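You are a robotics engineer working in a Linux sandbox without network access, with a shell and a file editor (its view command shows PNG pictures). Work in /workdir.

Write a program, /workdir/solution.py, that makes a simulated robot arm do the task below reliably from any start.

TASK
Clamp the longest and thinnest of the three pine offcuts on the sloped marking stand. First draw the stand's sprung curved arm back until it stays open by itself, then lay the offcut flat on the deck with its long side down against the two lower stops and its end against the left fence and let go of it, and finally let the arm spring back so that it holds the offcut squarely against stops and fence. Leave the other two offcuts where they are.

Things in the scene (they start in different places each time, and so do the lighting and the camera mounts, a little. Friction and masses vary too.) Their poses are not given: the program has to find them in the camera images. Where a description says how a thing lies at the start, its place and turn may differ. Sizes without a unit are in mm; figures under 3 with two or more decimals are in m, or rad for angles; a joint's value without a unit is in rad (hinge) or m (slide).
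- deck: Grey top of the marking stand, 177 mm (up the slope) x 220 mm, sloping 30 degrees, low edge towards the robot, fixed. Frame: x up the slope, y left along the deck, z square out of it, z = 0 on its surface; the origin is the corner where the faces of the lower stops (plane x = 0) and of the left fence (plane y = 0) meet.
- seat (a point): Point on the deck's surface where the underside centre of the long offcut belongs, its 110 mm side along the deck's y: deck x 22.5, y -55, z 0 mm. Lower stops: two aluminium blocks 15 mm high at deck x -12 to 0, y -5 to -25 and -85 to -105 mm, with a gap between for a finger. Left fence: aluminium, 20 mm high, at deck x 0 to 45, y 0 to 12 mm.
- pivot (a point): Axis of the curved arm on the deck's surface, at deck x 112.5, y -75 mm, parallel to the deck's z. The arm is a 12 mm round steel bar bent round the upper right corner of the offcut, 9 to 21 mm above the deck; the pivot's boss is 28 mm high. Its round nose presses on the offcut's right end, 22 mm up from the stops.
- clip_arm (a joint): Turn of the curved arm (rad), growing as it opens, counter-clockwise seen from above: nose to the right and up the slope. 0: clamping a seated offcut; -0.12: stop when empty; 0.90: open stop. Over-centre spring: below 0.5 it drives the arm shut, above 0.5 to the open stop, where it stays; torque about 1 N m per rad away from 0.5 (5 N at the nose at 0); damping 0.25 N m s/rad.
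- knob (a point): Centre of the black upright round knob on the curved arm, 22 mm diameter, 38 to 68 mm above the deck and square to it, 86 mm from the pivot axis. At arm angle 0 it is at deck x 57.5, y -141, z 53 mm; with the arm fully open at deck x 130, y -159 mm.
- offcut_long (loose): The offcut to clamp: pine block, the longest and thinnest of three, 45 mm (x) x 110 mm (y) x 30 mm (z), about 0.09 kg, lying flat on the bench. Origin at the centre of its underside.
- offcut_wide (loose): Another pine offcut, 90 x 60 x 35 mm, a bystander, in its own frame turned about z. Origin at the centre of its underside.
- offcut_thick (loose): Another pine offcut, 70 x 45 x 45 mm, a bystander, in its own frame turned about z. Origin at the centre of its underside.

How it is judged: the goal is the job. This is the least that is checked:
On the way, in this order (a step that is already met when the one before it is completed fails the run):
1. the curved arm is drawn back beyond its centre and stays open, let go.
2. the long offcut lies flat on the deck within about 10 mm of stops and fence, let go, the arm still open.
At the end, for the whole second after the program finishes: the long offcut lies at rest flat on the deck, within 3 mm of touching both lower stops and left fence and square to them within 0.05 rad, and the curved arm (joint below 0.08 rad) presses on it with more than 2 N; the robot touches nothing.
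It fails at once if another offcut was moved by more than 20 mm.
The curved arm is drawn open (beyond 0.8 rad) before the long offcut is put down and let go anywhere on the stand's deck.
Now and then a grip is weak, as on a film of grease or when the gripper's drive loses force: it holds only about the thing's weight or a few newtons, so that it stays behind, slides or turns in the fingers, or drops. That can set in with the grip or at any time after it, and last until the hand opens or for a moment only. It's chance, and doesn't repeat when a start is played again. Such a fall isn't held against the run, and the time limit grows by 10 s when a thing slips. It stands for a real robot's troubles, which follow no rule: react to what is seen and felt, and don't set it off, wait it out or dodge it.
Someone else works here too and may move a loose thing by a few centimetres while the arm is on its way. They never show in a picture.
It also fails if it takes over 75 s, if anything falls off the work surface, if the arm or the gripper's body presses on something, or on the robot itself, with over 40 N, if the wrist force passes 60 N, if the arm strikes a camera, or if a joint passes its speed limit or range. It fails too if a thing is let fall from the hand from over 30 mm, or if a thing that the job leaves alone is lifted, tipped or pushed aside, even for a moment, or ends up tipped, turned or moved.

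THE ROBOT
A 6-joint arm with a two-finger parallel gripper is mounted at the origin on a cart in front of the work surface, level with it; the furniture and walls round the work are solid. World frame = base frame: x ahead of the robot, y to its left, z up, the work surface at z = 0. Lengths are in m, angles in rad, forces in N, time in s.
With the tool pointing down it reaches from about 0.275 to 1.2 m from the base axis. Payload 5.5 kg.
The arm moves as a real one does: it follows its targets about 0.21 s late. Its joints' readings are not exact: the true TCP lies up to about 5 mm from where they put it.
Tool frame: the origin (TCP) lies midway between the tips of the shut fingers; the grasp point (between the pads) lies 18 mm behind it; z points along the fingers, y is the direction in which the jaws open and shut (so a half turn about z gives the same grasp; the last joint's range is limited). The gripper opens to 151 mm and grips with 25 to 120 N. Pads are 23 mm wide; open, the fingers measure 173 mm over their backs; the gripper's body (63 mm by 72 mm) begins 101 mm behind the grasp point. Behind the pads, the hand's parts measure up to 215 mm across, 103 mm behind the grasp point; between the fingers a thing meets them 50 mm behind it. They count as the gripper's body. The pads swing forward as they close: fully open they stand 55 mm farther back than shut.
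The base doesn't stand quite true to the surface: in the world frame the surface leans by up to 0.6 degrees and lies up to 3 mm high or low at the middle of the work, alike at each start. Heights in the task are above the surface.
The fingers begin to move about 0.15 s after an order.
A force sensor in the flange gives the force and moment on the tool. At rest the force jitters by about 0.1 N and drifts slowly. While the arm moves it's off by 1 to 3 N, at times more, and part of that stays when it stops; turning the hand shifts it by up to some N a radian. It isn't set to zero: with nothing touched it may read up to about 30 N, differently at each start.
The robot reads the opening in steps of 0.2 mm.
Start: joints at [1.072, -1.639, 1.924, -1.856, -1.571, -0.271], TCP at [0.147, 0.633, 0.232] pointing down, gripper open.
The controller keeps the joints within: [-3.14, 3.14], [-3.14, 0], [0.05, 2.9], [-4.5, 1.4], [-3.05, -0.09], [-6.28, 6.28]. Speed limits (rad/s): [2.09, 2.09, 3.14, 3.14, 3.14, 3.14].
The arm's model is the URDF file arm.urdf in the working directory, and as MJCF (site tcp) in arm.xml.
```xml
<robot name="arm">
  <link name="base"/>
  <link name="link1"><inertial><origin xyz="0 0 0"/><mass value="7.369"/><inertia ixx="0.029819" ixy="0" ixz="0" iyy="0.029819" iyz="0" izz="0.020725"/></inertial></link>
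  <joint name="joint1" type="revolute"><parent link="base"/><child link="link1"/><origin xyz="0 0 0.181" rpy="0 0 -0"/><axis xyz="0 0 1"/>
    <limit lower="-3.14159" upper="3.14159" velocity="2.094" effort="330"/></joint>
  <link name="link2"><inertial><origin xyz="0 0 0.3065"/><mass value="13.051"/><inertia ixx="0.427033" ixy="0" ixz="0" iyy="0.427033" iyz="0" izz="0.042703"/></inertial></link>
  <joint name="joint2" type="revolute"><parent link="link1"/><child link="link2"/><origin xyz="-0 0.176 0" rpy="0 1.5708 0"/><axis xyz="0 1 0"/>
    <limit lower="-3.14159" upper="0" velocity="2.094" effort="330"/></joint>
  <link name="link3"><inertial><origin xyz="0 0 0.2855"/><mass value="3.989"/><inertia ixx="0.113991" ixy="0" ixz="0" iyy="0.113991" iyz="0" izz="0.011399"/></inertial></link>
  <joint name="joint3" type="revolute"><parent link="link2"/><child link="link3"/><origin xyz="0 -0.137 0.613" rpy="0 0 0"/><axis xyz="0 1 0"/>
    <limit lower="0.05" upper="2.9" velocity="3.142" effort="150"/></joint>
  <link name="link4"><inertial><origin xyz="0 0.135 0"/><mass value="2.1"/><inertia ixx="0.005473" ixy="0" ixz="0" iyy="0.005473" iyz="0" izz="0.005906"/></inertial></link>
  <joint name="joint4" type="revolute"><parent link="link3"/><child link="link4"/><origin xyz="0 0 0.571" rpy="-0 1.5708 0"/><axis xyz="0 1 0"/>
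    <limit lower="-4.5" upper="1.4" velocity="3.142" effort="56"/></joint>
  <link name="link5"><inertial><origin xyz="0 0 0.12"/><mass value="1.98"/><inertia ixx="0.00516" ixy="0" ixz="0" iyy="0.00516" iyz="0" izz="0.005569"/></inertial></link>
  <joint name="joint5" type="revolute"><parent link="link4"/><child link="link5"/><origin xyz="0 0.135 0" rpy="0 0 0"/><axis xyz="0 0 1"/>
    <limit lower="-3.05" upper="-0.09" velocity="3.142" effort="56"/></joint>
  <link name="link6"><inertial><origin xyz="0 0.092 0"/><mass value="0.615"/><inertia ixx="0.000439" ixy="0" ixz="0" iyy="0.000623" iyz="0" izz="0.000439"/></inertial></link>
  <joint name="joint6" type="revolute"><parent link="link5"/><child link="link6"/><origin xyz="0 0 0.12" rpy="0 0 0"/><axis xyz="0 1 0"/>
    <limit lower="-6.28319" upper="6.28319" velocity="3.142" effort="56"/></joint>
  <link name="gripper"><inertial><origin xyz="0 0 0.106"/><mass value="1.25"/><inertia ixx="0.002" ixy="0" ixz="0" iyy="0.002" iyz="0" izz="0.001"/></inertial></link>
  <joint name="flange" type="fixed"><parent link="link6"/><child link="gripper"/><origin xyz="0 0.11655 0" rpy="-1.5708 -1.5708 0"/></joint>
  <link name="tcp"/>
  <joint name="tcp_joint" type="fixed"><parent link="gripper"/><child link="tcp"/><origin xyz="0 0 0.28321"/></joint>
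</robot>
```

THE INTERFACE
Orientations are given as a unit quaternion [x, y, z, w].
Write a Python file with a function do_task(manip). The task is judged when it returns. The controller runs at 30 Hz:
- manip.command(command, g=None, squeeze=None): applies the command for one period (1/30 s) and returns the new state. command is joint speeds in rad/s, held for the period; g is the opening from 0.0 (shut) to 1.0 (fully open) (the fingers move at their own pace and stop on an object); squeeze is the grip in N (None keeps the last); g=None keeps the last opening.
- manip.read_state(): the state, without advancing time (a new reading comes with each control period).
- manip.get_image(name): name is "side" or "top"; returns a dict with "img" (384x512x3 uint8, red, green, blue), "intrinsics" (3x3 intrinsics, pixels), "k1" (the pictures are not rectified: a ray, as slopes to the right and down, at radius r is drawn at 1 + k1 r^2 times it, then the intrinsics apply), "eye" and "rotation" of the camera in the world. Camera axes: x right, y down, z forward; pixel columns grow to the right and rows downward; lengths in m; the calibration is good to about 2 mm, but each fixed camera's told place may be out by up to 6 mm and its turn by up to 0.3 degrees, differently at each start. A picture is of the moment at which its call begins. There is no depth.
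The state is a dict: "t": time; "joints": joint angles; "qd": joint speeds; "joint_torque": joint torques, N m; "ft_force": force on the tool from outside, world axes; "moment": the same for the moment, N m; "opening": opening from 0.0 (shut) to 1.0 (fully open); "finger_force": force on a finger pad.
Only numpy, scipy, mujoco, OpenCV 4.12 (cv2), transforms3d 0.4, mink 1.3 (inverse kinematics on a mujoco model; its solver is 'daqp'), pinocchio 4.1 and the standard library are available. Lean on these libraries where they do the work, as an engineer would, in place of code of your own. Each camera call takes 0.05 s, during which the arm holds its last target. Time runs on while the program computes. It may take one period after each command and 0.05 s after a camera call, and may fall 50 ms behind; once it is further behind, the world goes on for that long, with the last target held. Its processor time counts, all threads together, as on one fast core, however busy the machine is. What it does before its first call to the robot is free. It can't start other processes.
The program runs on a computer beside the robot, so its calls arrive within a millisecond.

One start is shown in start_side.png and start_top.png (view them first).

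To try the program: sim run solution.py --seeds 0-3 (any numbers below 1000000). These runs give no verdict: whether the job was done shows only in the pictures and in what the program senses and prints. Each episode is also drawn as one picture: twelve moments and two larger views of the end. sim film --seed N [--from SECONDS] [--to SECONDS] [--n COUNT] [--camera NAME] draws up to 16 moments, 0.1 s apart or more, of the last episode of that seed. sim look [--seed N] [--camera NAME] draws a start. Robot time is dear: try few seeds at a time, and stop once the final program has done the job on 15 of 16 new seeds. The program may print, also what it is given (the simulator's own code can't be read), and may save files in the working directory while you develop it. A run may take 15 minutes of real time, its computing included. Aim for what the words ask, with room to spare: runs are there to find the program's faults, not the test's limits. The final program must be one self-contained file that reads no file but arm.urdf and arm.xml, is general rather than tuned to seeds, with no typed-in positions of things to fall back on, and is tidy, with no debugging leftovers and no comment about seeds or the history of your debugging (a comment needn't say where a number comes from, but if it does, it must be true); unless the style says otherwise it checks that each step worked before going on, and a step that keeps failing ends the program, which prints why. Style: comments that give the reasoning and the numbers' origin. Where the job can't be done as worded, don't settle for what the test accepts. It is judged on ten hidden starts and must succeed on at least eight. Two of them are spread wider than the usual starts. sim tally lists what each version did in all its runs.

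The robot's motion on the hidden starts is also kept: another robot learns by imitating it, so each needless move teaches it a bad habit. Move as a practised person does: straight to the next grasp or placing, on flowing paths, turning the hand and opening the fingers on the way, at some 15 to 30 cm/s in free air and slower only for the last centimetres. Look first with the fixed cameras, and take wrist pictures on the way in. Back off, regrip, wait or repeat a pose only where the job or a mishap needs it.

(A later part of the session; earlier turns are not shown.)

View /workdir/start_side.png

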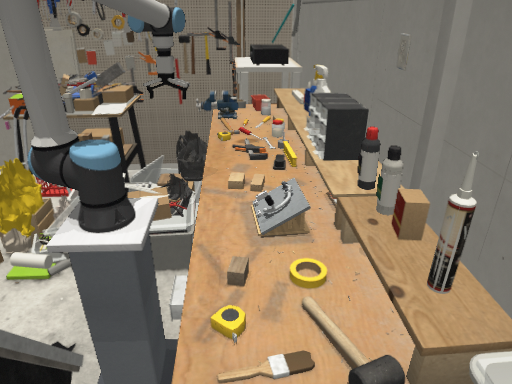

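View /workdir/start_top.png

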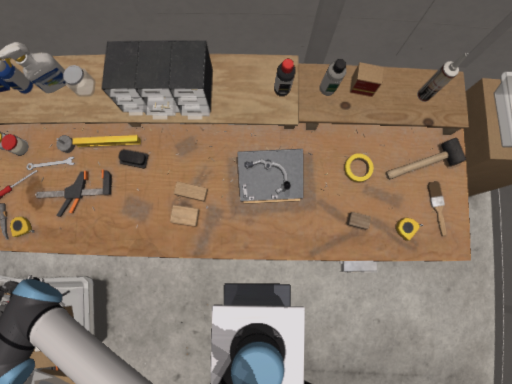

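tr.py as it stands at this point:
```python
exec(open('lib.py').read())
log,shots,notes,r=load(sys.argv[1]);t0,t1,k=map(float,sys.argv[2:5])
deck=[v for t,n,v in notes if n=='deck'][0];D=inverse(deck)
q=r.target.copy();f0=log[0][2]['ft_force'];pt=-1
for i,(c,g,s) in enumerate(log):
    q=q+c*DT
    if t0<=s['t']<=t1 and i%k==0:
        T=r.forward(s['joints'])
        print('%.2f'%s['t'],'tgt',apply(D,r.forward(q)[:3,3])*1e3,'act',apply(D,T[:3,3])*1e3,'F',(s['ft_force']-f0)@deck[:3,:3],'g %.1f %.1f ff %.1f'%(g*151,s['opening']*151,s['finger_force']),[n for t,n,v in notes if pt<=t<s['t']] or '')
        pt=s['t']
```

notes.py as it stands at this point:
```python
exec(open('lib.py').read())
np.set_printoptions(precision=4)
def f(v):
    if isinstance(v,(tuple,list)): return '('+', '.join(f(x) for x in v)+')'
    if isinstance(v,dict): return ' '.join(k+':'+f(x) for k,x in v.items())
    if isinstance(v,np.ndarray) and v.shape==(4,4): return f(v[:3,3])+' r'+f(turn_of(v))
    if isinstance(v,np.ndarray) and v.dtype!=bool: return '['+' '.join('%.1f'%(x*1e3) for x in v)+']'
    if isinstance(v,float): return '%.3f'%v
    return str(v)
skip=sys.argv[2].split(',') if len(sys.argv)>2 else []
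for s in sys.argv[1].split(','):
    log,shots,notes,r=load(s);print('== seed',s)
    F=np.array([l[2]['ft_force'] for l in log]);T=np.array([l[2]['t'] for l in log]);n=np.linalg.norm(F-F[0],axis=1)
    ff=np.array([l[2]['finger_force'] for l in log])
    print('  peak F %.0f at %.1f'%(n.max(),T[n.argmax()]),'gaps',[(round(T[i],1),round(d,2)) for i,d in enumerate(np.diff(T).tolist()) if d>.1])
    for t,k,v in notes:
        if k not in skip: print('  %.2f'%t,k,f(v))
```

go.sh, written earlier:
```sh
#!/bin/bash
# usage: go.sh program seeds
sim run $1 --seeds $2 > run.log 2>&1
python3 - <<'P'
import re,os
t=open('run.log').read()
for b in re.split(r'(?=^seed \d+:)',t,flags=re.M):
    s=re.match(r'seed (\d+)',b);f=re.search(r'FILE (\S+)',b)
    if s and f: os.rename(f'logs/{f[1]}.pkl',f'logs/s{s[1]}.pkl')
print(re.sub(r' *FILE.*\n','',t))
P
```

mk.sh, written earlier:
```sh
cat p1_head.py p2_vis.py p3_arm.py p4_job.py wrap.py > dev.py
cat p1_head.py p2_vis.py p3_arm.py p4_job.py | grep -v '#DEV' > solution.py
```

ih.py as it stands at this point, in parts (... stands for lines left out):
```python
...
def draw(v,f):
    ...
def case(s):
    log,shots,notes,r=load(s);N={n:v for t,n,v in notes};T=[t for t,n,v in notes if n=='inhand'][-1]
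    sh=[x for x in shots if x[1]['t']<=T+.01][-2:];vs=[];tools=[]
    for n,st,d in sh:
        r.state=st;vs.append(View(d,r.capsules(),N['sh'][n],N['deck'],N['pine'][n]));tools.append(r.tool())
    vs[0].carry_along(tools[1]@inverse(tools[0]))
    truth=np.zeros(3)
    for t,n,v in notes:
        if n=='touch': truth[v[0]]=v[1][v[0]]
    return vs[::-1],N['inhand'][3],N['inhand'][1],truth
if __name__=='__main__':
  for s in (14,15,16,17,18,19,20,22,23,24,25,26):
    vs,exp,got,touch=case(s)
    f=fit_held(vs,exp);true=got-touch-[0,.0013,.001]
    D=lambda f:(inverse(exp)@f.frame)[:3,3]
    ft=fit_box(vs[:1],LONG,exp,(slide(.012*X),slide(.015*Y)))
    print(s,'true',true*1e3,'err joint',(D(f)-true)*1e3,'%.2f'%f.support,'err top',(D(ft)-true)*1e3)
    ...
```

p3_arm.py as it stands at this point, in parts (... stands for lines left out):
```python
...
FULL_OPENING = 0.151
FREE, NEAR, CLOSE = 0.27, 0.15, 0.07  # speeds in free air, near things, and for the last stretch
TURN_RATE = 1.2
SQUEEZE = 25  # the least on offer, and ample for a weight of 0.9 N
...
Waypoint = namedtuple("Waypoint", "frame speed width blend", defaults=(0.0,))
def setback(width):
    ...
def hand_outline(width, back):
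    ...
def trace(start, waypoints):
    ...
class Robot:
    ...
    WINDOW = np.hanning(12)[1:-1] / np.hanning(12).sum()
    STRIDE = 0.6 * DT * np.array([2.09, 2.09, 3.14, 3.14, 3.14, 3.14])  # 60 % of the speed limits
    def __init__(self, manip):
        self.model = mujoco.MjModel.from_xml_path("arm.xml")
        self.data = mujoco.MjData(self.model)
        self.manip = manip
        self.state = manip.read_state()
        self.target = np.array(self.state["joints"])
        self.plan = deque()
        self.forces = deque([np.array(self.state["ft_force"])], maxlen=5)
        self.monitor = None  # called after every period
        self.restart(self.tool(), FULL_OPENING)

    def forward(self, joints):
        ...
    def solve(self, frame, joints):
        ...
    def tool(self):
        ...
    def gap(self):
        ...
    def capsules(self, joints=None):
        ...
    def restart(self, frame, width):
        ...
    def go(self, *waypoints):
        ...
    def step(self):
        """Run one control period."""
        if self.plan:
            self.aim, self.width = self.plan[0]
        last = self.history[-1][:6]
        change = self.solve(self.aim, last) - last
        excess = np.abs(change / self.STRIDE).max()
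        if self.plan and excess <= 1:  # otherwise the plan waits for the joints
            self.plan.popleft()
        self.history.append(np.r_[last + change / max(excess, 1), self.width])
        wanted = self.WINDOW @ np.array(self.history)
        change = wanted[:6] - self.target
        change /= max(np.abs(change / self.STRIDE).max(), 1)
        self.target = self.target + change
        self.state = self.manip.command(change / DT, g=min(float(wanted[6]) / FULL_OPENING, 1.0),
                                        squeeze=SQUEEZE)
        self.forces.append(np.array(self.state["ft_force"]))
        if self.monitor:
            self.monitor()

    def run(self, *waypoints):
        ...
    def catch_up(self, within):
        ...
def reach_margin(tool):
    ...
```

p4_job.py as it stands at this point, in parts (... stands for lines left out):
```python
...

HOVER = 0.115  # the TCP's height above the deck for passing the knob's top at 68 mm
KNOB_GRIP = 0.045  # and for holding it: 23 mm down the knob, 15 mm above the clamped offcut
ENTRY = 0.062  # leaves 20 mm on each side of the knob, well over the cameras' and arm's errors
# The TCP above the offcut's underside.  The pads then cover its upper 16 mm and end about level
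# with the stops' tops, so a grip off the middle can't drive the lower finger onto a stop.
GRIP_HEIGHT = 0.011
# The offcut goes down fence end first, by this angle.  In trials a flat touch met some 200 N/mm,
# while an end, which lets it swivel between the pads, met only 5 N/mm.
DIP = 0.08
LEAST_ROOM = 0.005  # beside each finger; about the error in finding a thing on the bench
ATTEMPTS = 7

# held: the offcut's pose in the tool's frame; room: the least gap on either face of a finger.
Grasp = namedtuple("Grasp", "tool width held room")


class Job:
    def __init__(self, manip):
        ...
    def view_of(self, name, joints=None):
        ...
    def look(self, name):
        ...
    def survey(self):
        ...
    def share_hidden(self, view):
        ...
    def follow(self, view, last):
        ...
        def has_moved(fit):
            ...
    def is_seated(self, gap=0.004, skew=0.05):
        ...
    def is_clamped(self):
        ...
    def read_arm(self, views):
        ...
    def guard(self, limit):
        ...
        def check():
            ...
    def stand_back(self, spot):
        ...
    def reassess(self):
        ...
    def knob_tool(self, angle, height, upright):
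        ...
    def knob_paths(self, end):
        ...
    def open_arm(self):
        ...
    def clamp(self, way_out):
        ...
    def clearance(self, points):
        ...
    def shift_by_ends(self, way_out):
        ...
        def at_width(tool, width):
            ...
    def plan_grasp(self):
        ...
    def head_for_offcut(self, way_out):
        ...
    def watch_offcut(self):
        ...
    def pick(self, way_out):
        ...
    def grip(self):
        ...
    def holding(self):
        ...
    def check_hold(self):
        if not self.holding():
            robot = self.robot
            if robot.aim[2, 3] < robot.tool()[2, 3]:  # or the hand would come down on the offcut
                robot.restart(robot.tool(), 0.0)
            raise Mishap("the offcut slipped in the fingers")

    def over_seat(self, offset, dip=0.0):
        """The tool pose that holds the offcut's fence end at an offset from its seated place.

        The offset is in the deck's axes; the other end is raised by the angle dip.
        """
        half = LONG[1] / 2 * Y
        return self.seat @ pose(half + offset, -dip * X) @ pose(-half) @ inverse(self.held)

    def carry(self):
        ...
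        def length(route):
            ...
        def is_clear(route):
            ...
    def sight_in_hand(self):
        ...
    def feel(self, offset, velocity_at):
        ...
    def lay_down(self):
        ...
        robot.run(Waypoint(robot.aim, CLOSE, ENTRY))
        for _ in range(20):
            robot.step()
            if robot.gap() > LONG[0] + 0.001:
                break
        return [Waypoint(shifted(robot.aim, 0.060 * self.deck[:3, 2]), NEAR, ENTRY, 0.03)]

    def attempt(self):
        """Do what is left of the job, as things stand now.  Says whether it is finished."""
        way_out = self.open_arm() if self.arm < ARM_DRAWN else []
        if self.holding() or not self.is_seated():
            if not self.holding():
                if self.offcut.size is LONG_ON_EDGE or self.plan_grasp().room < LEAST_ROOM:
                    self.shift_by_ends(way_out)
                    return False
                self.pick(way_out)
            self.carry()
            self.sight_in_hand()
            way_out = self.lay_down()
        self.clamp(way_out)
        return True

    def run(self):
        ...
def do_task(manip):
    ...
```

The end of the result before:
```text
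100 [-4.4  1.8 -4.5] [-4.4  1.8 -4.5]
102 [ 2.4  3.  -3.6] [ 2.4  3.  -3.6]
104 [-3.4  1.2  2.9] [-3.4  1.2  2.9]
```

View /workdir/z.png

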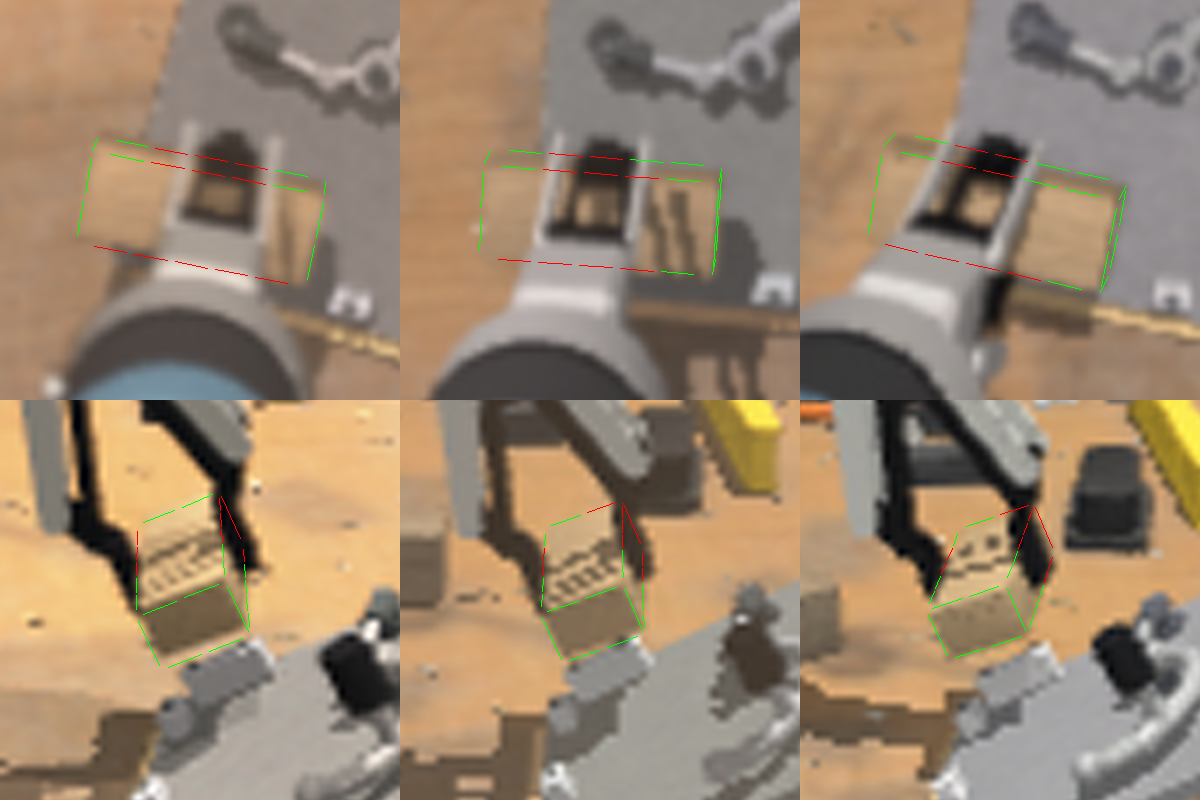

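```bash
cd /workdir && cat > z1.py <<'P'
src=open('ih.py').read().split("if __name__")[0].replace("if n=='inhand'][-1]","if n=='inhand'][K]").replace("N={n:v for t,n,v in notes}","N={n:v for t,n,v in notes};N['inhand']=[v for t,n,v in notes if n=='inhand'][K]")
exec(src)
def raw(v,f,z=14):
    c=np.int32(v.pixels(apply(f,.015*Z)));a=v.rgb[c[1]-20:c[1]+20,c[0]-20:c[0]+20,::-1].astype(np.uint8)
    im=cv2.resize(a,None,fx=z,fy=z,interpolation=cv2.INTER_NEAREST)
    for p in (v.pixels(apply(f,np.array(list(product((-.5,.5),(-.5,.5),(0,1))))*LONG))-c+20.5)*z: cv2.circle(im,np.int32(p),3,(0,255,0),-1)
    return im
if __name__=='__main__':
  out=[]
  for K in (0,1):
    vs,exp,got,touch=case(100)
    f=fit_held(vs,exp)
    out.append(np.hstack([raw(vs[0],f.frame),raw(vs[1],f.frame)]))
    for p in np.arange(-.2,.21,.05):
        g=fit_box(vs,LONG,exp@pose(.02*Z,p*X)@pose(-.02*Z),(slide(0.012 * X), slide(0.015 * Y), slide(0.009 * Z)))
        print(K,'%.2f'%p,'%.2f %.2f'%(g.support,g.strength),(inverse(exp)@g.frame)[:3,3]*1e3)
  cv2.imwrite('z.png',np.vstack(out))
P
python3 z1.py; python3 tr.py 100 7.6 11.4 3 | cut -c1-120
```

View /workdir/z.png

```bash
cd /workdir && sim film --seed 100 --from 12.6 --to 15.0 --n 8 --camera side
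```

```text
0 -0.20 0.92 1.15 [ -4.8  -2.1 -11.4]
0 -0.15 0.92 1.24 [ -4.6  -0.7 -12.9]
0 -0.10 0.88 1.14 [ -6.   -0.1 -10.6]
0 -0.05 0.89 1.18 [-5.2  0.4 -8.1]
0 -0.00 0.95 1.19 [-4.4  1.8 -4.5]
0 0.05 0.94 1.21 [-4.6  3.  -3.1]
0 0.10 0.94 1.15 [-4.8  4.1 -2.9]
0 0.15 0.84 1.07 [-4.   5.1 -2. ]
0 0.20 0.83 1.10 [-1.4  5.5  8.1]
1 -0.20 0.60 0.91 [-3.4 -8.2  0.9]
1 -0.15 0.65 0.96 [-4.8 -8.4 -2.6]
1 -0.10 0.80 1.11 [-4.6 -7.1 -7.3]
1 -0.05 0.86 1.20 [-3.8 -4.2 -4.5]
1 -0.00 0.91 1.29 [-3.  -3.5 -4.8]
1 0.05 0.86 1.24 [-2.4 -3.  -4.5]
1 0.10 0.87 1.22 [-3.4 -3.4 -6.6]
1 0.15 0.77 1.12 [-2.6 -1.7 -7.4]
1 0.20 0.91 1.19 [ -3.7  -1.6 -15.1]
7.66 tgt [-10.1 264.7  90.5] act [  7.5 239.4 105.9] F [1.  1.8 0.5] g 99.6 98.6 ff 0.0 ['deck', 'sh', 'pine', 'long', '
7.76 tgt [-19.4 268.6  76.5] act [ -0.7 252.6  98.7] F [ 1.7  1.4 -0.7] g 99.9 99.2 ff 0.0 
7.86 tgt [-27.2 269.4  63.4] act [ -9.6 261.2  88.2] F [ 1.8  1.5 -0.9] g 100.0 99.8 ff 0.0 
8.01 tgt [-34.5 269.4  50.7] act [-21.9 267.   70.8] F [ 1.   1.9 -0.2] g 100.0 100.0 ff 0.0 ['hidden', 'angle', 'follow
8.11 tgt [-40.6 269.4  40.2] act [-28.  268.5  60.9] F [ 0.8  1.1 -0.2] g 100.0 100.0 ff 0.0 
8.21 tgt [-44.8 269.4  33. ] act [-34.2 269.   50.7] F [ 1.4  1.5 -0.6] g 100.0 100.0 ff 0.0 
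8.31 tgt [-48.3 269.4  27. ] act [-39.6 269.2  41.7] F [ 2.1  2.  -1.2] g 100.0 100.0 ff 0.0 
8.41 tgt [-51.8 269.4  20.9] act [-44.  269.3  34.2] F [ 0.7  2.2 -0.9] g 100.0 100.0 ff 0.0 
8.51 tgt [-55.2 269.4  15.1] act [-47.9 269.4  27.5] F [1.5 1.3 0.1] g 100.0 100.0 ff 0.0 
8.61 tgt [-57.5 269.4  11.1] act [-51.5 269.4  21.4] F [ 0.5  2.  -0.3] g 100.0 100.0 ff 0.0 
8.71 tgt [-58.1 269.4   9.9] act [-54.6 269.3  16.2] F [ 1.3  2.8 -0.7] g 100.0 100.0 ff 0.0 
8.81 tgt [-58.2 269.4   9.9] act [-56.6 269.3  12.8] F [ 1.3  1.4 -1.2] g 0.0 100.0 ff 0.0 
8.91 tgt [-58.2 269.4   9.9] act [-57.5 269.3  11.2] F [ 1.1  1.5 -1. ] g 0.0 93.7 ff 0.0 
9.01 tgt [-58.2 269.4   9.9] act [-57.9 269.3  10.4] F [ 1.2  1.9 -0.1] g 0.0 77.6 ff 0.0 
9.11 tgt [-56.9 269.4  12.1] act [-58.  269.3  10.2] F [1.3 2.  0.1] g 0.0 61.6 ff 0.0 
9.21 tgt [-55.7 269.4  14.2] act [-57.5 269.4  11. ] F [ 3.4 -0.1  7.3] g 0.0 45.7 ff 9.4 
9.31 tgt [-55.  269.4  15.3] act [-56.7 269.3  12.5] F [ 1.4  1.1 -1.8] g 0.0 44.9 ff 25.5 ['route']
9.41 tgt [-52.6 269.4  19.5] act [-55.9 269.3  14. ] F [ 1.   1.7 -1.4] g 0.0 44.9 ff 25.5 
9.51 tgt [-46.5 269.4  29.9] act [-54.5 269.3  16.6] F [-0.1  1.8 -2. ] g 0.0 44.9 ff 25.5 
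9.61 tgt [-39.1 268.7  42.5] act [-51.1 269.2  22.6] F [ 0.1  2.4 -1.8] g 0.0 44.9 ff 25.5 
9.71 tgt [-31.2 265.1  54.6] act [-45.5 268.9  31.8] F [ 1.2  1.4 -1.6] g 0.0 44.9 ff 25.5 
9.81 tgt [-23.4 255.4  64. ] act [-38.5 267.2  42.7] F [ 1.   2.8 -1. ] g 0.0 44.9 ff 25.5 
9.91 tgt [-16.9 238.8  68.3] act [-30.8 261.9  53.2] F [ 0.4  3.5 -0.3] g 0.0 44.9 ff 25.5 
10.01 tgt [-11.9 218.5  68.5] act [-23.6 251.3  60.9] F [ 1.6  2.3 -0.5] g 0.0 44.9 ff 25.5 
10.11 tgt [ -7.3 197.3  67.6] act [-17.2 235.8  65.1] F [ 1.   0.2 -0.2] g 0.0 44.9 ff 25.5 
10.21 tgt [ -2.8 176.2  66.6] act [-11.9 217.2  66.6] F [-0.9  2.3 -0.6] g 0.0 44.9 ff 25.5 
10.31 tgt [  1.7 155.   65.7] act [ -7.  197.2  66.6] F [-1.4  1.7 -0.4] g 0.0 44.9 ff 25.5 
10.41 tgt [  6.2 133.9  64.7] act [ -2.4 176.5  66. ] F [1.2 1.6 0.3] g 0.0 44.9 ff 25.5 
10.51 tgt [ 10.8 112.7  63.7] act [  2.2 155.5  65.2] F [ 1.8 -0.1 -0.4] g 0.0 44.9 ff 25.5 
10.61 tgt [15.3 91.6 62.7] act [  6.7 134.4  64.3] F [0.5 2.1 0.6] g 0.0 44.9 ff 25.5 
10.71 tgt [19.8 70.4 61.8] act [ 11.2 113.3  63.3] F [-0.7  0.6 -0.7] g 0.0 44.9 ff 25.5 
10.81 tgt [24.3 49.3 60.8] act [15.7 92.2 62.3] F [0.3 1.  1. ] g 0.0 44.9 ff 25.5 
10.91 tgt [28.8 28.1 59.8] act [20.2 71.1 61.3] F [-0.1  0.7  1.3] g 0.0 44.9 ff 25.5 
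11.01 tgt [33.3  7.  58.9] act [24.7 50.  60.3] F [0.5 0.7 0.9] g 0.0 44.9 ff 25.5 
11.11 tgt [ 37.9 -14.1  57.9] act [29.2 28.8 59.3] F [-0.2  1.7  1.9] g 0.0 44.9 ff 25.5 
11.26 tgt [ 42.4 -35.2  56.9] act [35.8 -2.3 57.8] F [-1.   0.4 -0.2] g 0.0 44.9 ff 25.5
```

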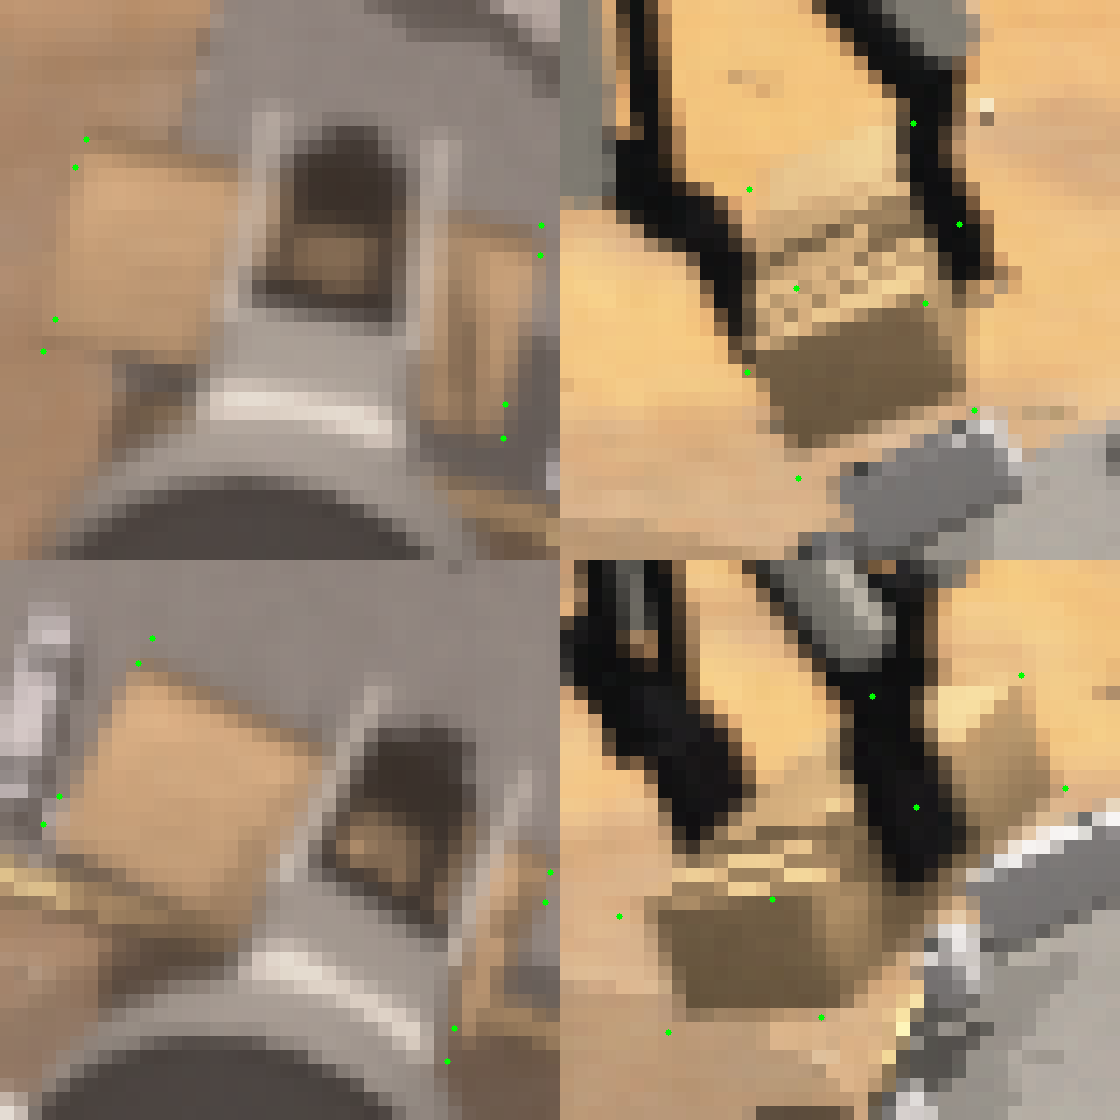

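```text
picture: /workdir/pics/part_2_100.png
```

```bash
cd /workdir && cat wrap.py; cat > probe_g.py <<'P'

_carry=Job.carry
def carry(self):
    r=self.robot
    for _ in range(8): r.step()
    r.restart(r.aim,0.0)
    for _ in range(10): r.step()
    g0=r.gap()
    out=[]
    for w in np.r_[np.arange(-.008,-.002,.0004),np.arange(-.002,.002,.0001)]:
        r.restart(r.aim,g0+w); r.step()
        out.append('%.1f:%.1f/%.1f'%(w*1e3,r.gap()*1e3,r.state['finger_force']))
    print(g0,' '.join(out))
    raise Failure('probe')
Job.carry=carry
P
cat dev.py probe_g.py > devd.py; sim run devd.py --seeds 104,100
```

```text

import pickle as _p, time as _time
_do=do_task
class _M:
    def __init__(s,m): s.m=m;s.log=[];s.shots=[];s.notes=[];s.st=m.read_state()
    def read_state(s): return s.m.read_state()
    def command(s,c,g=None,squeeze=None):
        s.st=s.m.command(c,g=g,squeeze=squeeze);s.log.append((np.array(c),g,s.st));return s.st
    def get_image(s,n):
        st=s.m.read_state();d=s.m.get_image(n);s.shots.append((n,st,d));return d
    def note(s,k,v=None): s.notes.append((s.st['t'],k,v))
def do_task(manip):
    global NOTE
    m=_M(manip);NOTE=m.note
    try: _do(m)
    finally:
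        f='%.6f'%m.shots[0][2]['eye'][0];print('FILE',f)
        _p.dump((m.log,m.shots,m.notes),open('/workdir/logs/%s.pkl'%f,'wb'))
seed 104: ran (12.12 s, 0.11 s of it while the program computed)
  peaks (forces smoothed over 0.04 s; joint_speed as a share of its limit): {'wrist_N': 15.59, 'joint_speed': 0.36}
  printed:
    0.044109423076923074 -8.0:44.1/27.2 -7.6:44.1/27.2 -7.2:44.1/27.2 -6.8:44.1/27.2 -6.4:44.1/27.2 -6.0:44.1/27.2 -5.6:44.1/27.2 -5.2:44.1/27.2 -4.8:44.1/27.2 -4.4:44.1/27.2 -4.0:44.1/27.2 -3.6:44.1/27.2 -3.2:44.1/27.2 -2.8:44.1/27.2 -2.4:44.1/27.2 -2.0:44.1/27.2 -1.9:44.1/27.2 -1.8:44.1/27.2 -1.7:44.1/27.2 -1.6:44.1/27.2 -1.5:44.1/27.2 -1.4:44.1/27.2 -1.3:44.1/27.2 -1.2:44.1/27.2 -1.1:44.1/27.2 -1.0:44.1/27.2 -0.9:44.1/27.2 -0.8:44.1/27.2 -0.7:44.1/27.2 -0.6:44.1/27.2 -0.5:44.1/27.2 -0.4:44.1/27.2 -0.3:44.1/27.2 -0.2:44.1/27.2 -0.1:44.1/27.2 0.0:44.1/27.2 0.1:44.1/27.2 0.2:44.1/27.2 0.3:44.1/25.9 0.4:44.3/23.8 0.5:44.3/21.4 0.6:44.3/19.0 0.7:44.5/16.7 0.8:44.5/14.3 0.9:44.7/11.9 1.0:44.7/9.5 1.1:44.7/7.2 1.2:44.9/4.9 1.3:44.9/2.8 1.4:45.1/1.0 1.5:45.1/0.0 1.6:45.3/0.0 1.7:45.3/0.0 1.8:45.5/0.0 1.9:45.5/0.0
    Giving up: probe.
    FILE 0.340529
seed 100: ran (12.96 s, 0.11 s of it while the program computed)
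  peaks (forces smoothed over 0.04 s; joint_speed as a share of its limit): {'wrist_N': 13.83, 'joint_speed': 0.4}
  printed:
    0.044922500000000004 -8.0:44.9/25.5 -7.6:44.9/25.5 -7.2:44.9/25.5 -6.8:44.9/25.5 -6.4:44.9/25.5 -6.0:44.9/25.5 -5.6:44.9/25.5 -5.2:44.9/25.5 -4.8:44.9/25.5 -4.4:44.9/25.5 -4.0:44.9/25.5 -3.6:44.9/25.5 -3.2:44.9/25.5 -2.8:44.9/25.5 -2.4:44.9/25.5 -2.0:44.9/25.5 -1.9:44.9/25.5 -1.8:44.9/25.5 -1.7:44.9/25.5 -1.6:44.9/25.5 -1.5:44.9/25.5 -1.4:44.9/25.5 -1.3:44.9/25.5 -1.2:44.9/25.5 -1.1:44.9/25.5 -1.0:44.9/25.5 -0.9:44.9/25.5 -0.8:44.9/25.5 -0.7:44.9/25.5 -0.6:44.9/25.5 -0.5:44.9/25.5 -0.4:44.9/25.5 -0.3:44.9/25.5 -0.2:44.9/25.5 -0.1:44.9/25.5 0.0:44.9/25.5 0.1:44.9/25.5 0.2:44.9/25.2 0.3:44.9/24.0 0.4:45.1/22.3 0.5:45.1/20.6 0.6:45.1/19.0 0.7:45.3/17.3 0.8:45.3/15.7 0.9:45.5/14.2 1.0:45.5/12.6 1.1:45.7/11.1 1.2:45.7/9.6 1.3:45.9/8.2 1.4:45.9/6.9 1.5:45.9/5.6 1.6:46.1/4.3 1.7:46.1/3.2 1.8:46.3/2.1 1.9:46.3/1.2
    Giving up: probe.
    FILE 0.334094
seed 100 drawn, picture: /workdir/pics/film_94_100.png
seed 104 drawn, picture: /workdir/pics/film_94_104.png
2 run
```

```bash
cd /workdir && mkdir -p bak && cp p?_*.py bak/ && python3 - <<'P'
import re
def sub(f, pairs):
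    t=open(f).read()
    for a,b in pairs:
        assert t.count(a)==1,(f,a,t.count(a))
        t=t.replace(a,b)
    open(f,'w').write(t)
sub('p3_arm.py',[
("""        self.monitor = None  # called after every period
""","""        self.monitor = None  # called after every period
        self.jaw_limit = 0.0  # the jaws are sent no narrower than this, whatever the plan says
"""),
("""        self.state = self.manip.command(change / DT, g=min(float(wanted[6]) / FULL_OPENING, 1.0),
                                        squeeze=SQUEEZE)
""","""        opening = float(np.clip(wanted[6], self.jaw_limit, FULL_OPENING)) / FULL_OPENING
        self.state = self.manip.command(change / DT, g=opening, squeeze=SQUEEZE)
"""),
])
t=open('p4_job.py').read()
a=t.index("# The offcut goes down fence end first");b=t.index("LEAST_ROOM =")
t=t[:a]+"LIGHT_GRIP = 10  # the pads' force for setting down: ten times the weight, far under the limits\n"+t[b:]
a=t.index("    def over_seat(");b=t.index("    def carry(")
t=t[:a]+'''    def over_seat(self, offset):
        """The tool pose that holds the offcut at an offset from its seat, in the deck's axes."""
        return self.seat @ pose(offset) @ inverse(self.held)

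'''+t[b:]
a=t.index("    def feel(");b=t.index("    def attempt(")
t=t[:a]+'''    def ease_grip(self):
        """From now on, hold the offcut lightly.

        The arm is so stiff that a firmly held offcut meets the deck with some 200 N/mm (measured).
        Held lightly, it swivels flat and slides in the pads instead.  No less than 25 N can be
        ordered, but the pads' force falls by 16 to 24 N for each mm of opening (measured).
        """
        robot = self.robot

        def adjust():
            self.check_hold()
            # A gain of 0.06 a period at most, which the fingers' delay can't make overshoot.
            robot.jaw_limit += 2.5e-6 * (robot.state["finger_force"] - LIGHT_GRIP)

        robot.jaw_limit = robot.gap() + (robot.state["finger_force"] - SQUEEZE) / 24e3
        robot.monitor = adjust

    def feel(self, offset, velocity, calm):
        """Creep along the deck's axes, stopping each when it is resisted or has gone far enough."""
        robot, offset = self.robot, np.array(offset)
        heading = np.sign(velocity)
        moving = heading != 0
        while moving.any():
            offset += moving * velocity * DT
            robot.restart(self.over_seat(offset), 0.0)
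            robot.step()
            # The reading wanders by 1 to 2 N at these speeds.
            pressed = moving & (-heading * ((robot.forces[-1] - calm) @ self.deck[:3, :3]) > 3.5)
            # The arm lags, so the target goes back to just short of where the offcut really is.
            lag = (robot.aim - robot.tool())[:3, 3] @ self.deck[:3, :3]
            if pressed.any(): NOTE('touch', (pressed, offset - lag))  #DEV
            offset -= pressed * (lag + 0.0005 * heading)
            # A weak grip lets the offcut slide before a touch is felt, so travel is limited too.
            moving &= ~pressed & (heading * offset < 0.006)
        robot.restart(self.over_seat(offset), 0.0)
        return offset

    def lay_down(self):
        """Feel for the deck, slide along it into the corner of stops and fence, and let go.

        Gives the way up from the offcut, to be joined to the next move.
        """
        robot = self.robot
        # In trials the sighting left errors of 1 to 2 mm, and some 5 mm at worst.
        offset = np.array([0.007, -0.007, 0.004])
        robot.run(Waypoint(self.over_seat(offset + (0.006, 0, 0.025)), 0.10, 0.0),
                  Waypoint(self.over_seat(offset), CLOSE, 0.0))
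        calm = np.mean(robot.forces, axis=0)
        self.ease_grip()
        robot.catch_up(0.003)
        offset = self.feel(offset, -0.012 * Z, calm)
        for _ in range(8):  # the push on the deck fades, and with it the friction
            robot.step()
            if (robot.forces[-1] - calm) @ self.deck[:3, 2] < 2:
                break
        offset = self.feel(offset, 0.014 * (Y - X), robot.forces[-1])
        robot.monitor = None
        robot.restart(self.over_seat(offset - 0.0005 * Z), ENTRY)
        for _ in range(20):
            robot.step()
            if robot.gap() > LONG[0] + 0.002:
                break
        return [Waypoint(shifted(robot.aim, 0.060 * self.deck[:3, 2]), NEAR, ENTRY, 0.03)]

'''+t[b:]
open('p4_job.py','w').write(t)
P
grep -n "jaw_limit\|DIP" p?_*.py
```

```text
p3_arm.py:79:        self.jaw_limit = 0.0  # the jaws are sent no narrower than this, whatever the plan says
p3_arm.py:148:        opening = float(np.clip(wanted[6], self.jaw_limit, FULL_OPENING)) / FULL_OPENING
p4_job.py:476:            robot.jaw_limit += 2.5e-6 * (robot.state["finger_force"] - LIGHT_GRIP)
p4_job.py:478:        robot.jaw_limit = robot.gap() + (robot.state["finger_force"] - SQUEEZE) / 24e3
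```

```bash
cd /workdir && python3 - <<'P'
t=open('p4_job.py').read()
for a,b in [("""        robot.monitor = None
        robot.plan.clear()
""","""        robot.monitor, robot.jaw_limit = None, 0.0
        robot.plan.clear()
"""),("""        robot.monitor = None
        robot.restart(self.over_seat(offset - 0.0005""","""        robot.monitor, robot.jaw_limit = None, 0.0
        robot.restart(self.over_seat(offset - 0.0005""")]:
    assert t.count(a)==1; t=t.replace(a,b)
open('p4_job.py','w').write(t)
P
sh mk.sh; ./go.sh dev.py 100,104; python3 notes.py 100,104 pine,sh,others,long,follow,angle,hidden,route,deck,search,grasp; python3 tr.py 100 11.8 14.6 2 | cut -c1-125;  python3 tr.py 104 10.7 13.3 2 | cut -c1-125
```

```text
seed 100: ran (26.75 s, 0.12 s of it while the program computed)
  peaks (forces smoothed over 0.04 s; joint_speed as a share of its limit): {'wrist_N': 21.56, 'joint_speed': 0.4}
  printed:
    At 15.1 s the offcut doesn't lie in the corner.
    The long offcut is clamped.
seed 104: ran (17.88 s, 0.12 s of it while the program computed)
  peaks (forces smoothed over 0.04 s; joint_speed as a share of its limit): {'wrist_N': 18.17, 'joint_speed': 0.36}
  printed:
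    The long offcut is clamped.
seed 100 drawn, picture: /workdir/pics/film_96_100.png
seed 104 drawn, picture: /workdir/pics/film_96_104.png
2 run

== seed 100
  peak F 25 at 20.5 gaps [(np.float64(15.8), 0.13)]
  5.18 seated ((1.000, 0.975, 1.000), [-85.4 324.4 1.7], [174.9 503.8 652.9])
  11.32 inhand ((0.947, 1.179, 0.688), [-3.8 1.8 -4.7], [-0.0 -0.0 -0.0], [602.8 -56.9 88.8] r[-60.7 -448.0 -176.1])
  13.37 touch ([False  True False], [6.7 -6.7 -5.3])
  13.53 touch ([ True False False], [6.0 -6.5 -5.4])
  15.10 seated ((1.000, 1.768, 1.000), [-0.8 -6.0 0.0], [-0.0 -0.0 -0.0])
  15.75 stayed ((0.933, 1.575, 1.000), [0.0 0.0])
  15.75 seated ((0.933, 1.575, 1.000), [-0.8 -6.0 0.0], [-0.0 -0.0 9.6])
  18.75 inhand ((1.000, 1.584, 0.625), [-1.4 0.0 -1.8], [0.0 -0.0 -0.0], [597.4 -104.8 63.0] r[-74.4 -519.5 -260.5])
  20.43 touch ([False False  True], [6.9 -7.0 -1.6])
  21.33 touch ([False  True False], [-0.6 0.8 -1.0])
  21.37 touch ([ True False False], [-0.7 0.9 -0.9])
  23.03 seated ((1.000, 1.772, 1.000), [-0.8 -0.0 0.0], [-0.0 -0.0 -0.0])
  25.35 seated ((1.000, 1.752, 1.000), [-0.0 -0.0 0.0], [-0.0 -0.0 -0.0])
== seed 104
  peak F 21 at 11.8 gaps []
  4.58 seated ((1.000, 1.316, 1.000), [-54.3 269.5 -16.3], [-19.6 523.4 -73.1])
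  10.18 inhand ((0.950, 1.374, 0.625), [-3.4 1.2 2.9], [-0.0 -0.0 -0.0], [562.1 112.0 88.1] r[-43.9 -430.3 -230.9])
  11.73 touch ([False False  True], [6.9 -7.0 0.4])
  12.47 touch ([ True False False], [1.3 -1.4 0.9])
  12.53 touch ([False  True False], [1.2 -0.7 1.1])
  14.17 seated ((1.000, 1.907, 0.688), [0.0 -0.8 -0.0], [-0.0 0.0 0.0])
  16.48 seated ((1.000, 1.878, 1.000), [0.0 -0.8 -0.0], [-0.0 0.0 0.0])
11.83 tgt [ 36.8 -63.8  33.8] act [ 41.3 -61.1  46.1] F [-1.9  0.8  1.4] g 0.0 44.9 ff 25.5 ['deck', 'sh', 'pine', 'long', 'o
11.90 tgt [ 35.7 -63.8  29.5] act [ 39.7 -62.2  42.1] F [-0.8  0.2  0.1] g 0.0 44.9 ff 25.5 
11.97 tgt [ 34.7 -63.8  25.3] act [ 38.3 -62.9  38. ] F [-0.4  0.2  1.3] g 45.0 44.9 ff 25.5 
12.03 tgt [ 33.9 -63.8  22. ] act [ 37.1 -63.3  33.8] F [-1.1  0.1  0.3] g 45.1 44.9 ff 25.5 
12.10 tgt [ 33.5 -63.8  20.2] act [ 35.9 -63.5  29.8] F [-0.9 -0.7  0.1] g 45.1 44.9 ff 25.5 
12.17 tgt [ 33.3 -63.8  19.7] act [ 34.9 -63.7  26.3] F [-0.1 -0.   1.6] g 45.2 44.9 ff 25.5 
12.23 tgt [ 33.3 -63.8  19.7] act [ 34.2 -63.7  23.7] F [-0.9 -0.2  0.9] g 45.3 44.9 ff 25.5 
12.30 tgt [ 33.3 -63.8  19.7] act [ 33.7 -63.7  22. ] F [-1.   0.   1.1] g 45.4 44.9 ff 25.5 
12.37 tgt [ 33.3 -63.8  18.9] act [ 33.5 -63.8  21. ] F [-0.3  0.3  0.6] g 45.4 45.3 ff 16.3 
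12.43 tgt [ 33.3 -63.8  18.1] act [ 33.4 -63.8  20.2] F [-0.3  0.5  1.4] g 45.5 45.5 ff 14.7 
12.50 tgt [ 33.3 -63.8  17.3] act [ 33.3 -63.8  19.5] F [-0.4 -0.   0.7] g 45.5 45.5 ff 13.6 
12.57 tgt [ 33.3 -63.8  16.5] act [ 33.3 -63.8  18.8] F [-0.3 -0.1  0.7] g 45.5 45.5 ff 13.0 
12.63 tgt [ 33.3 -63.8  15.7] act [ 33.2 -63.8  18. ] F [-0.5  0.9  0.6] g 45.5 45.5 ff 12.7 
12.70 tgt [ 33.3 -63.8  14.9] act [ 33.2 -63.8  17.2] F [-0.4  0.2  0.6] g 45.5 45.5 ff 12.4 
12.77 tgt [ 33.3 -63.8  14.1] act [ 33.2 -63.8  16.5] F [-0.7  0.   0.6] g 45.5 45.5 ff 12.2 
12.83 tgt [ 33.3 -63.8  13.3] act [ 33.2 -63.8  15.7] F [-1.   0.2  0.8] g 45.6 45.5 ff 12.0 
12.90 tgt [ 33.3 -63.8  12.5] act [ 33.2 -63.8  14.9] F [-1.6  0.2  0.6] g 45.6 45.5 ff 11.8 
12.97 tgt [ 33.3 -63.8  11.7] act [ 33.2 -63.8  14.1] F [-0.6 -0.3  0.6] g 45.6 45.5 ff 11.6 
13.03 tgt [ 33.3 -63.8  10.9] act [ 33.2 -63.8  13.3] F [-0.6  0.1  0.9] g 45.6 45.5 ff 11.5 
13.10 tgt [ 33.3 -63.8  10.1] act [ 33.2 -63.8  12.5] F [-0.8 -0.5  1.5] g 45.6 45.7 ff 11.4 
13.17 tgt [ 33.3 -63.8   9.7] act [ 33.2 -63.8  11.7] F [-0.7 -0.1  1.3] g 45.6 45.7 ff 11.2 
13.23 tgt [ 32.4 -62.9   9.7] act [ 33.2 -63.8  10.9] F [-1.  -0.4  1.4] g 45.6 45.7 ff 11.1 
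13.30 tgt [ 31.5 -61.9   9.7] act [ 33.1 -63.6  10.5] F [-3.2 -1.6 14.9] g 45.6 45.7 ff 11.9 
13.37 tgt [ 30.5 -61.    9.7] act [ 33.1 -63.5  10.3] F [-2.8 -4.2 19.8] g 45.6 45.7 ff 11.9 
13.43 tgt [ 29.6 -64.    9.7] act [ 33.  -63.2  10.3] F [ 0.4 -3.9 18.2] g 45.6 45.7 ff 11.5 ['touch']
13.50 tgt [ 28.7 -64.    9.7] act [ 32.7 -63.2  10.3] F [ 2.7  0.1 15.9] g 45.6 45.7 ff 11.3 
13.57 tgt [ 32.9 -64.    9.2] act [ 32.  -63.4  10.3] F [ 2.8  2.  17.3] g 62.0 45.7 ff 11.3 ['touch']
13.63 tgt [ 32.9 -64.    9.2] act [ 31.8 -63.5  10.2] F [-0.8  4.2 23.9] g 62.0 45.7 ff 11.5 
13.70 tgt [ 32.9 -64.    9.2] act [ 31.9 -63.7   9.9] F [-0.1  0.3  1.8] g 62.0 47.2 ff 0.0 
13.77 tgt [ 32.9 -64.    9.6] act [ 31.8 -63.8   9.5] F [-0.3  0.2  1.3] g 62.0 57.3 ff 0.4 
13.83 tgt [ 32.9 -64.   12. ] act [ 32.1 -63.9   9.4] F [0.1 0.6 0.8] g 62.0 62.0 ff 0.2 
13.90 tgt [ 33.  -64.   17.8] act [ 32.3 -64.    9.9] F [-0.2  0.2  0.1] g 62.0 62.0 ff 0.2 
13.97 tgt [ 33.  -64.1  26.5] act [ 32.4 -64.   11.7] F [ 0.1  0.2 -0.3] g 62.0 62.0 ff 0.2 
14.03 tgt [ 33.2 -64.3  36.2] act [ 32.5 -64.   15.6] F [-0.5  0.6 -0.9] g 62.0 62.0 ff 0.2 
14.10 tgt [ 34. -65.  46.] act [ 32.7 -64.1  21.5] F [ 0.7  0.5 -0.3] g 62.0 62.0 ff 0.2 
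14.17 tgt [ 36.  -67.   55.5] act [ 33.1 -64.4  28.9] F [-0.5 -0.3  0.6] g 62.0 62.0 ff 0.2 
14.23 tgt [ 39.7 -70.7  64.2] act [ 34.  -65.   37.3] F [ 0.2 -0.5  0.4] g 62.0 62.0 ff 0.0 
14.30 tgt [ 45.5 -76.3  71.6] act [ 35.6 -66.5  46. ] F [-1.5 -0.8  1.7] g 62.0 62.0 ff 0.0 
14.37 tgt [ 53.  -83.6  77.6] act [ 38.4 -69.2  54.4] F [-0.9  0.7  0.5] g 62.0 62.0 ff 0.0 
14.43 tgt [ 61.5 -91.9  82.4] act [ 42.7 -73.3  62.2] F [0.2 0.3 0.8] g 62.0 62.0 ff 0.0 
14.50 tgt [  70.3 -100.5   86.7] act [ 48.4 -78.8  69.1] F [-0.5 -0.8  2.3] g 62.0 62.0 ff 0.0 
14.57 tgt [  79.2 -109.2   90.9] act [ 55.3 -85.4  75. ] F [0.  0.2 0.7] g 62.0 62.0 ff 0.0 
10.70 tgt [ 37.4 -63.2  30.7] act [ 42.4 -60.3  44.4] F [0.8 0.4 0.4] g 0.0 44.1 ff 27.2 ['deck', 'sh', 'pine', 'long', 'othe
10.77 tgt [ 36.3 -63.2  26.3] act [ 40.7 -61.5  39.9] F [ 0.1 -0.5  0.5] g 0.0 44.1 ff 27.2 
10.83 tgt [ 35.3 -63.2  21.9] act [ 39.1 -62.2  35.4] F [ 0.3 -0.  -0.9] g 0.0 44.1 ff 27.2 
10.90 tgt [ 34.2 -63.2  17.7] act [ 37.8 -62.6  30.9] F [ 0.4 -0.4 -0.6] g 44.2 44.1 ff 27.2 
10.97 tgt [ 33.4 -63.2  14.5] act [ 36.6 -62.9  26.5] F [1.4 0.6 0.4] g 44.3 44.1 ff 27.2 
11.03 tgt [ 33.  -63.2  12.7] act [ 35.4 -63.   22.3] F [-0.2  0.5  0.2] g 44.4 44.1 ff 27.2 
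11.10 tgt [ 32.9 -63.2  12.2] act [ 34.5 -63.1  18.8] F [-0.9 -0.1 -0.1] g 44.5 44.1 ff 27.2 
11.17 tgt [ 32.9 -63.2  12.1] act [ 33.7 -63.2  16.2] F [-0.2  0.6 -0.3] g 44.6 44.1 ff 27.2 
11.23 tgt [ 32.9 -63.2  12.1] act [ 33.2 -63.2  14.4] F [ 0.2  0.6 -0.9] g 44.7 44.1 ff 27.2 
11.30 tgt [ 32.9 -63.2  11.3] act [ 33.  -63.2  13.4] F [ 0.6  0.1 -0.5] g 44.7 44.7 ff 12.5 
11.37 tgt [ 32.9 -63.2  10.5] act [ 32.9 -63.2  12.6] F [-0.1  0.2 -0.3] g 44.8 44.7 ff 9.9 
11.43 tgt [ 32.9 -63.2   9.7] act [ 32.8 -63.2  11.9] F [-0.3  0.6  0.4] g 44.7 44.7 ff 8.1 
11.50 tgt [ 32.9 -63.2   8.9] act [ 32.8 -63.2  11.2] F [0.3 0.4 0.2] g 44.7 44.7 ff 7.7 
11.57 tgt [ 32.9 -63.2   8.1] act [ 32.8 -63.2  10.5] F [-0.2  1.1  0.1] g 44.7 44.7 ff 7.7 
11.63 tgt [ 32.9 -63.2   7.3] act [ 32.7 -63.2   9.7] F [-0.3  0.8 -0.1] g 44.7 44.7 ff 7.7 
11.70 tgt [ 32.9 -63.2   6.5] act [ 32.7 -63.2   8.9] F [-0.7  1.   0.5] g 44.7 44.7 ff 7.7 
11.77 tgt [ 32.9 -63.2   9. ] act [ 32.9 -63.2   8.2] F [-5.1  0.7 20. ] g 44.7 44.7 ff 9.6 ['touch']
11.83 tgt [ 32.9 -63.2   9. ] act [ 33.  -63.2   8. ] F [-3.8  0.8 16.9] g 44.7 44.7 ff 9.4 
11.90 tgt [ 32.4 -62.7   9. ] act [ 32.8 -63.2   8.1] F [-0.7  1.   0.6] g 44.7 44.7 ff 7.7 
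11.97 tgt [ 31.5 -61.8   9. ] act [ 32.7 -63.1   8.4] F [-1.1  0.5  0.7] g 44.7 44.7 ff 7.7 
12.03 tgt [ 30.5 -60.9   9. ] act [ 32.4 -62.8   8.7] F [-1.4  0.3  1. ] g 44.7 44.7 ff 7.7 
12.10 tgt [ 29.6 -59.9   9. ] act [ 31.8 -62.3   8.8] F [-0.9  0.1  0.4] g 44.7 44.7 ff 7.7 
12.17 tgt [ 28.7 -59.    9. ] act [ 31.1 -61.6   8.9] F [-0.6  0.6 -0.3] g 44.6 44.7 ff 7.7 
12.23 tgt [ 27.7 -58.1   9. ] act [ 30.3 -60.8   8.9] F [-0.5  0.7 -0.4] g 44.6 44.7 ff 7.7 
12.30 tgt [ 26.8 -57.1   9. ] act [ 29.4 -59.9   9. ] F [ 0.8 -0.2 -0.8] g 44.6 44.7 ff 7.7 
12.37 tgt [ 25.9 -56.2   9. ] act [ 28.5 -59.    9. ] F [ 0.8 -0.5  0. ] g 44.6 44.7 ff 7.7 
12.43 tgt [ 24.9 -55.3   9. ] act [ 27.6 -58.1   9. ] F [ 0.3  0.5 -0.1] g 44.6 44.7 ff 7.7 
12.50 tgt [ 27.7 -54.3   9. ] act [ 27.1 -57.2   9.1] F [ 4.6 -1.   0. ] g 44.6 44.7 ff 7.8 ['touch']
12.57 tgt [ 27.7 -57.4   8.5] act [ 27.1 -56.8   9.2] F [  2.5 -10.7   1.8] g 62.0 44.7 ff 8.2 ['touch']
12.63 tgt [ 27.7 -57.4   8.5] act [ 27.1 -56.8   9. ] F [  0.9 -10.1   2.5] g 62.0 44.7 ff 8.3 
12.70 tgt [ 27.7 -57.4   8.5] act [ 27.2 -56.9   8.8] F [0.1 1.7 0.7] g 62.0 46.3 ff 0.0 
12.77 tgt [ 27.7 -57.4   8.6] act [ 27.3 -56.8   8.7] F [0.5 0.8 1.2] g 62.0 56.5 ff 0.0 
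12.83 tgt [ 27.7 -57.4   9.8] act [ 27.5 -57.    8.7] F [0.8 0.8 1. ] g 62.0 62.0 ff 0.0 
12.90 tgt [ 27.8 -57.4  13.8] act [ 27.5 -57.2   8.9] F [0.8 0.9 0.1] g 62.0 62.0 ff 0.0 
12.97 tgt [ 27.8 -57.4  21.3] act [ 27.6 -57.3  10. ] F [ 0.9  1.  -0. ] g 62.0 62.0 ff 0.0 
13.03 tgt [ 27.9 -57.5  30.7] act [ 27.6 -57.4  12.8] F [ 0.7 -0.  -0.3] g 62.0 62.0 ff 0.0 
13.10 tgt [ 28.3 -57.9  40.6] act [ 27.6 -57.4  17.7] F [1.1 0.2 0.1] g 62.0 62.0 ff 0.0 
13.17 tgt [ 29.7 -59.2  50.3] act [ 27.9 -57.6  24.4] F [ 0.5 -0.6  0.1] g 62.0 62.0 ff 0.0 
13.23 tgt [ 32.5 -62.1  59.4] act [ 28.5 -58.   32.4] F [-0.   1.2 -0.5] g 62.0 62.0 ff 0.0 
13.30 tgt [ 37.4 -67.   67.5] act [ 29.6 -59.   41. ] F [ 0.1  0.9 -0.3] g 62.0 62.0 ff 0.0
```

```bash
cd /workdir && cat > ih2.py <<'P'
exec(open('lib.py').read())
def case(s,K=-1):
    log,shots,notes,r=load(s);N={n:v for t,n,v in notes};ih=[(t,v) for t,n,v in notes if n=='inhand'];T,V=ih[K]
    sh=[x for x in shots if x[1]['t']<=T+.01][-2:];vs=[];tools=[]
    for n,st,d in sh:
        r.state=st;vs.append(View(d,r.capsules(),N['sh'][n],N['deck'],N['pine'][n]));tools.append(r.tool())
    vs[0].carry_along(tools[1]@inverse(tools[0]))
    truth=np.zeros(3)
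    for t,n,v in notes:
        if n=='touch' and t>T: truth[v[0]]=v[1][v[0]]
    true=V[1]-truth-([0,.0013,.0] if s not in(100,104) else [0,0,0])
    if s==100 and K==0: true=np.array([-.0005,.001,.001])
    return vs[::-1],V[3],true
C=[case(s) for s in (14,15,16,17,18,19,21,22,23,24,25,28,29,31,32,33,34,35,36,37,38,40,41,102,104,100)]+[case(100,0)]
def mk(cap,wshade,scap,anyway):
    def e(inner,outer,outline,view):
        hue=np.linalg.norm((inner-outer)[...,:2],axis=-1)
        a,b=(np.linalg.norm(side[...,:2]-view.pine,axis=-1) for side in (inner,outer))
        right=a<b+anyway
        shade=np.abs(inner-outer)[...,2]
        return .7*np.sqrt(np.clip(hue-.015,0,cap)/.045)*(right&outline[:,None])+wshade*np.sqrt(np.clip(shade-.04,0,scap)/.16)
    return e
slides=(slide(.012*X),slide(.015*Y),slide(.009*Z))
for p in [(9,.4,.4,0),(.15,.4,.4,0),(.08,.4,.4,0),(9,.4,1,0),(9,.6,1,0),(.15,.4,1,0),(9,.4,.4,.04),(9,.4,1,.04),(9,.4,1,.08),(.2,.5,1,.05),(9,.8,1,0)]:
    E=np.array([((inverse(x)@fit_box(v,LONG,x,slides,mk(*p)).frame)[:3,3]-t)*1e3 for v,x,t in C])
    print(p,'mean',E.mean(0),'sd',E.std(0),'max',np.abs(E).max(0),'s100',E[-1])
print('prior',np.array([t for v,x,t in C]).mean(0)*1e3,np.array([t for v,x,t in C]).std(0)*1e3)
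P
python3 ih2.py
```

```text
(9, 0.4, 0.4, 0) mean [ 0.1 -0.1 -0.5] sd [1.1 1.  1.6] max [3.3 2.5 5.7] s100 [-3.3  0.8 -5.7]
(0.15, 0.4, 0.4, 0) mean [ 0.3 -0.1 -0.9] sd [1.1 1.1 1.4] max [3.2 2.4 3.4] s100 [-3.2  0.8 -2.1]
(0.08, 0.4, 0.4, 0) mean [ 0.5 -0.3 -1. ] sd [1.3 1.5 1.6] max [3.9 3.6 4. ] s100 [-3.2  0.8 -1.8]
(9, 0.4, 1, 0) mean [ 0.  -0.1 -0.6] sd [1.  0.9 1.4] max [2.4 2.  2.8] s100 [-2.4  1.3 -2.8]
(9, 0.6, 1, 0) mean [ 0.2 -0.  -0.8] sd [1.  1.1 1.3] max [2.3 2.5 3.1] s100 [-2.3  1.3 -2.2]
(0.15, 0.4, 1, 0) mean [ 0.2 -0.1 -1. ] sd [1.  1.1 1.4] max [1.9 2.4 3.4] s100 [-1.9  1.5 -2.5]
(9, 0.4, 0.4, 0.04) mean [ 0.1 -0.1 -0.4] sd [1.2 1.  1.7] max [3.3 2.5 5.7] s100 [-3.3  0.8 -5.7]
(9, 0.4, 1, 0.04) mean [ 0.  -0.1 -0.5] sd [1.  1.  1.5] max [2.4 2.5 2.8] s100 [-2.4  1.3 -2.8]
(9, 0.4, 1, 0.08) mean [ 0.  -0.1 -0.5] sd [1.  1.  1.4] max [2.4 2.5 2.8] s100 [-2.4  1.3 -2.8]
(0.2, 0.5, 1, 0.05) mean [ 0.1 -0.  -0.8] sd [0.9 1.2 1.4] max [1.9 2.7 3.1] s100 [-1.9  0.8 -2.1]
(9, 0.8, 1, 0) mean [ 0.3 -0.1 -0.8] sd [1.  1.1 1.4] max [2.4 2.7 4.1] s100 [-1.9  0.8 -1.4]
prior [-1.1  0.4 -0.7] [2.4 1.8 1.5]
```

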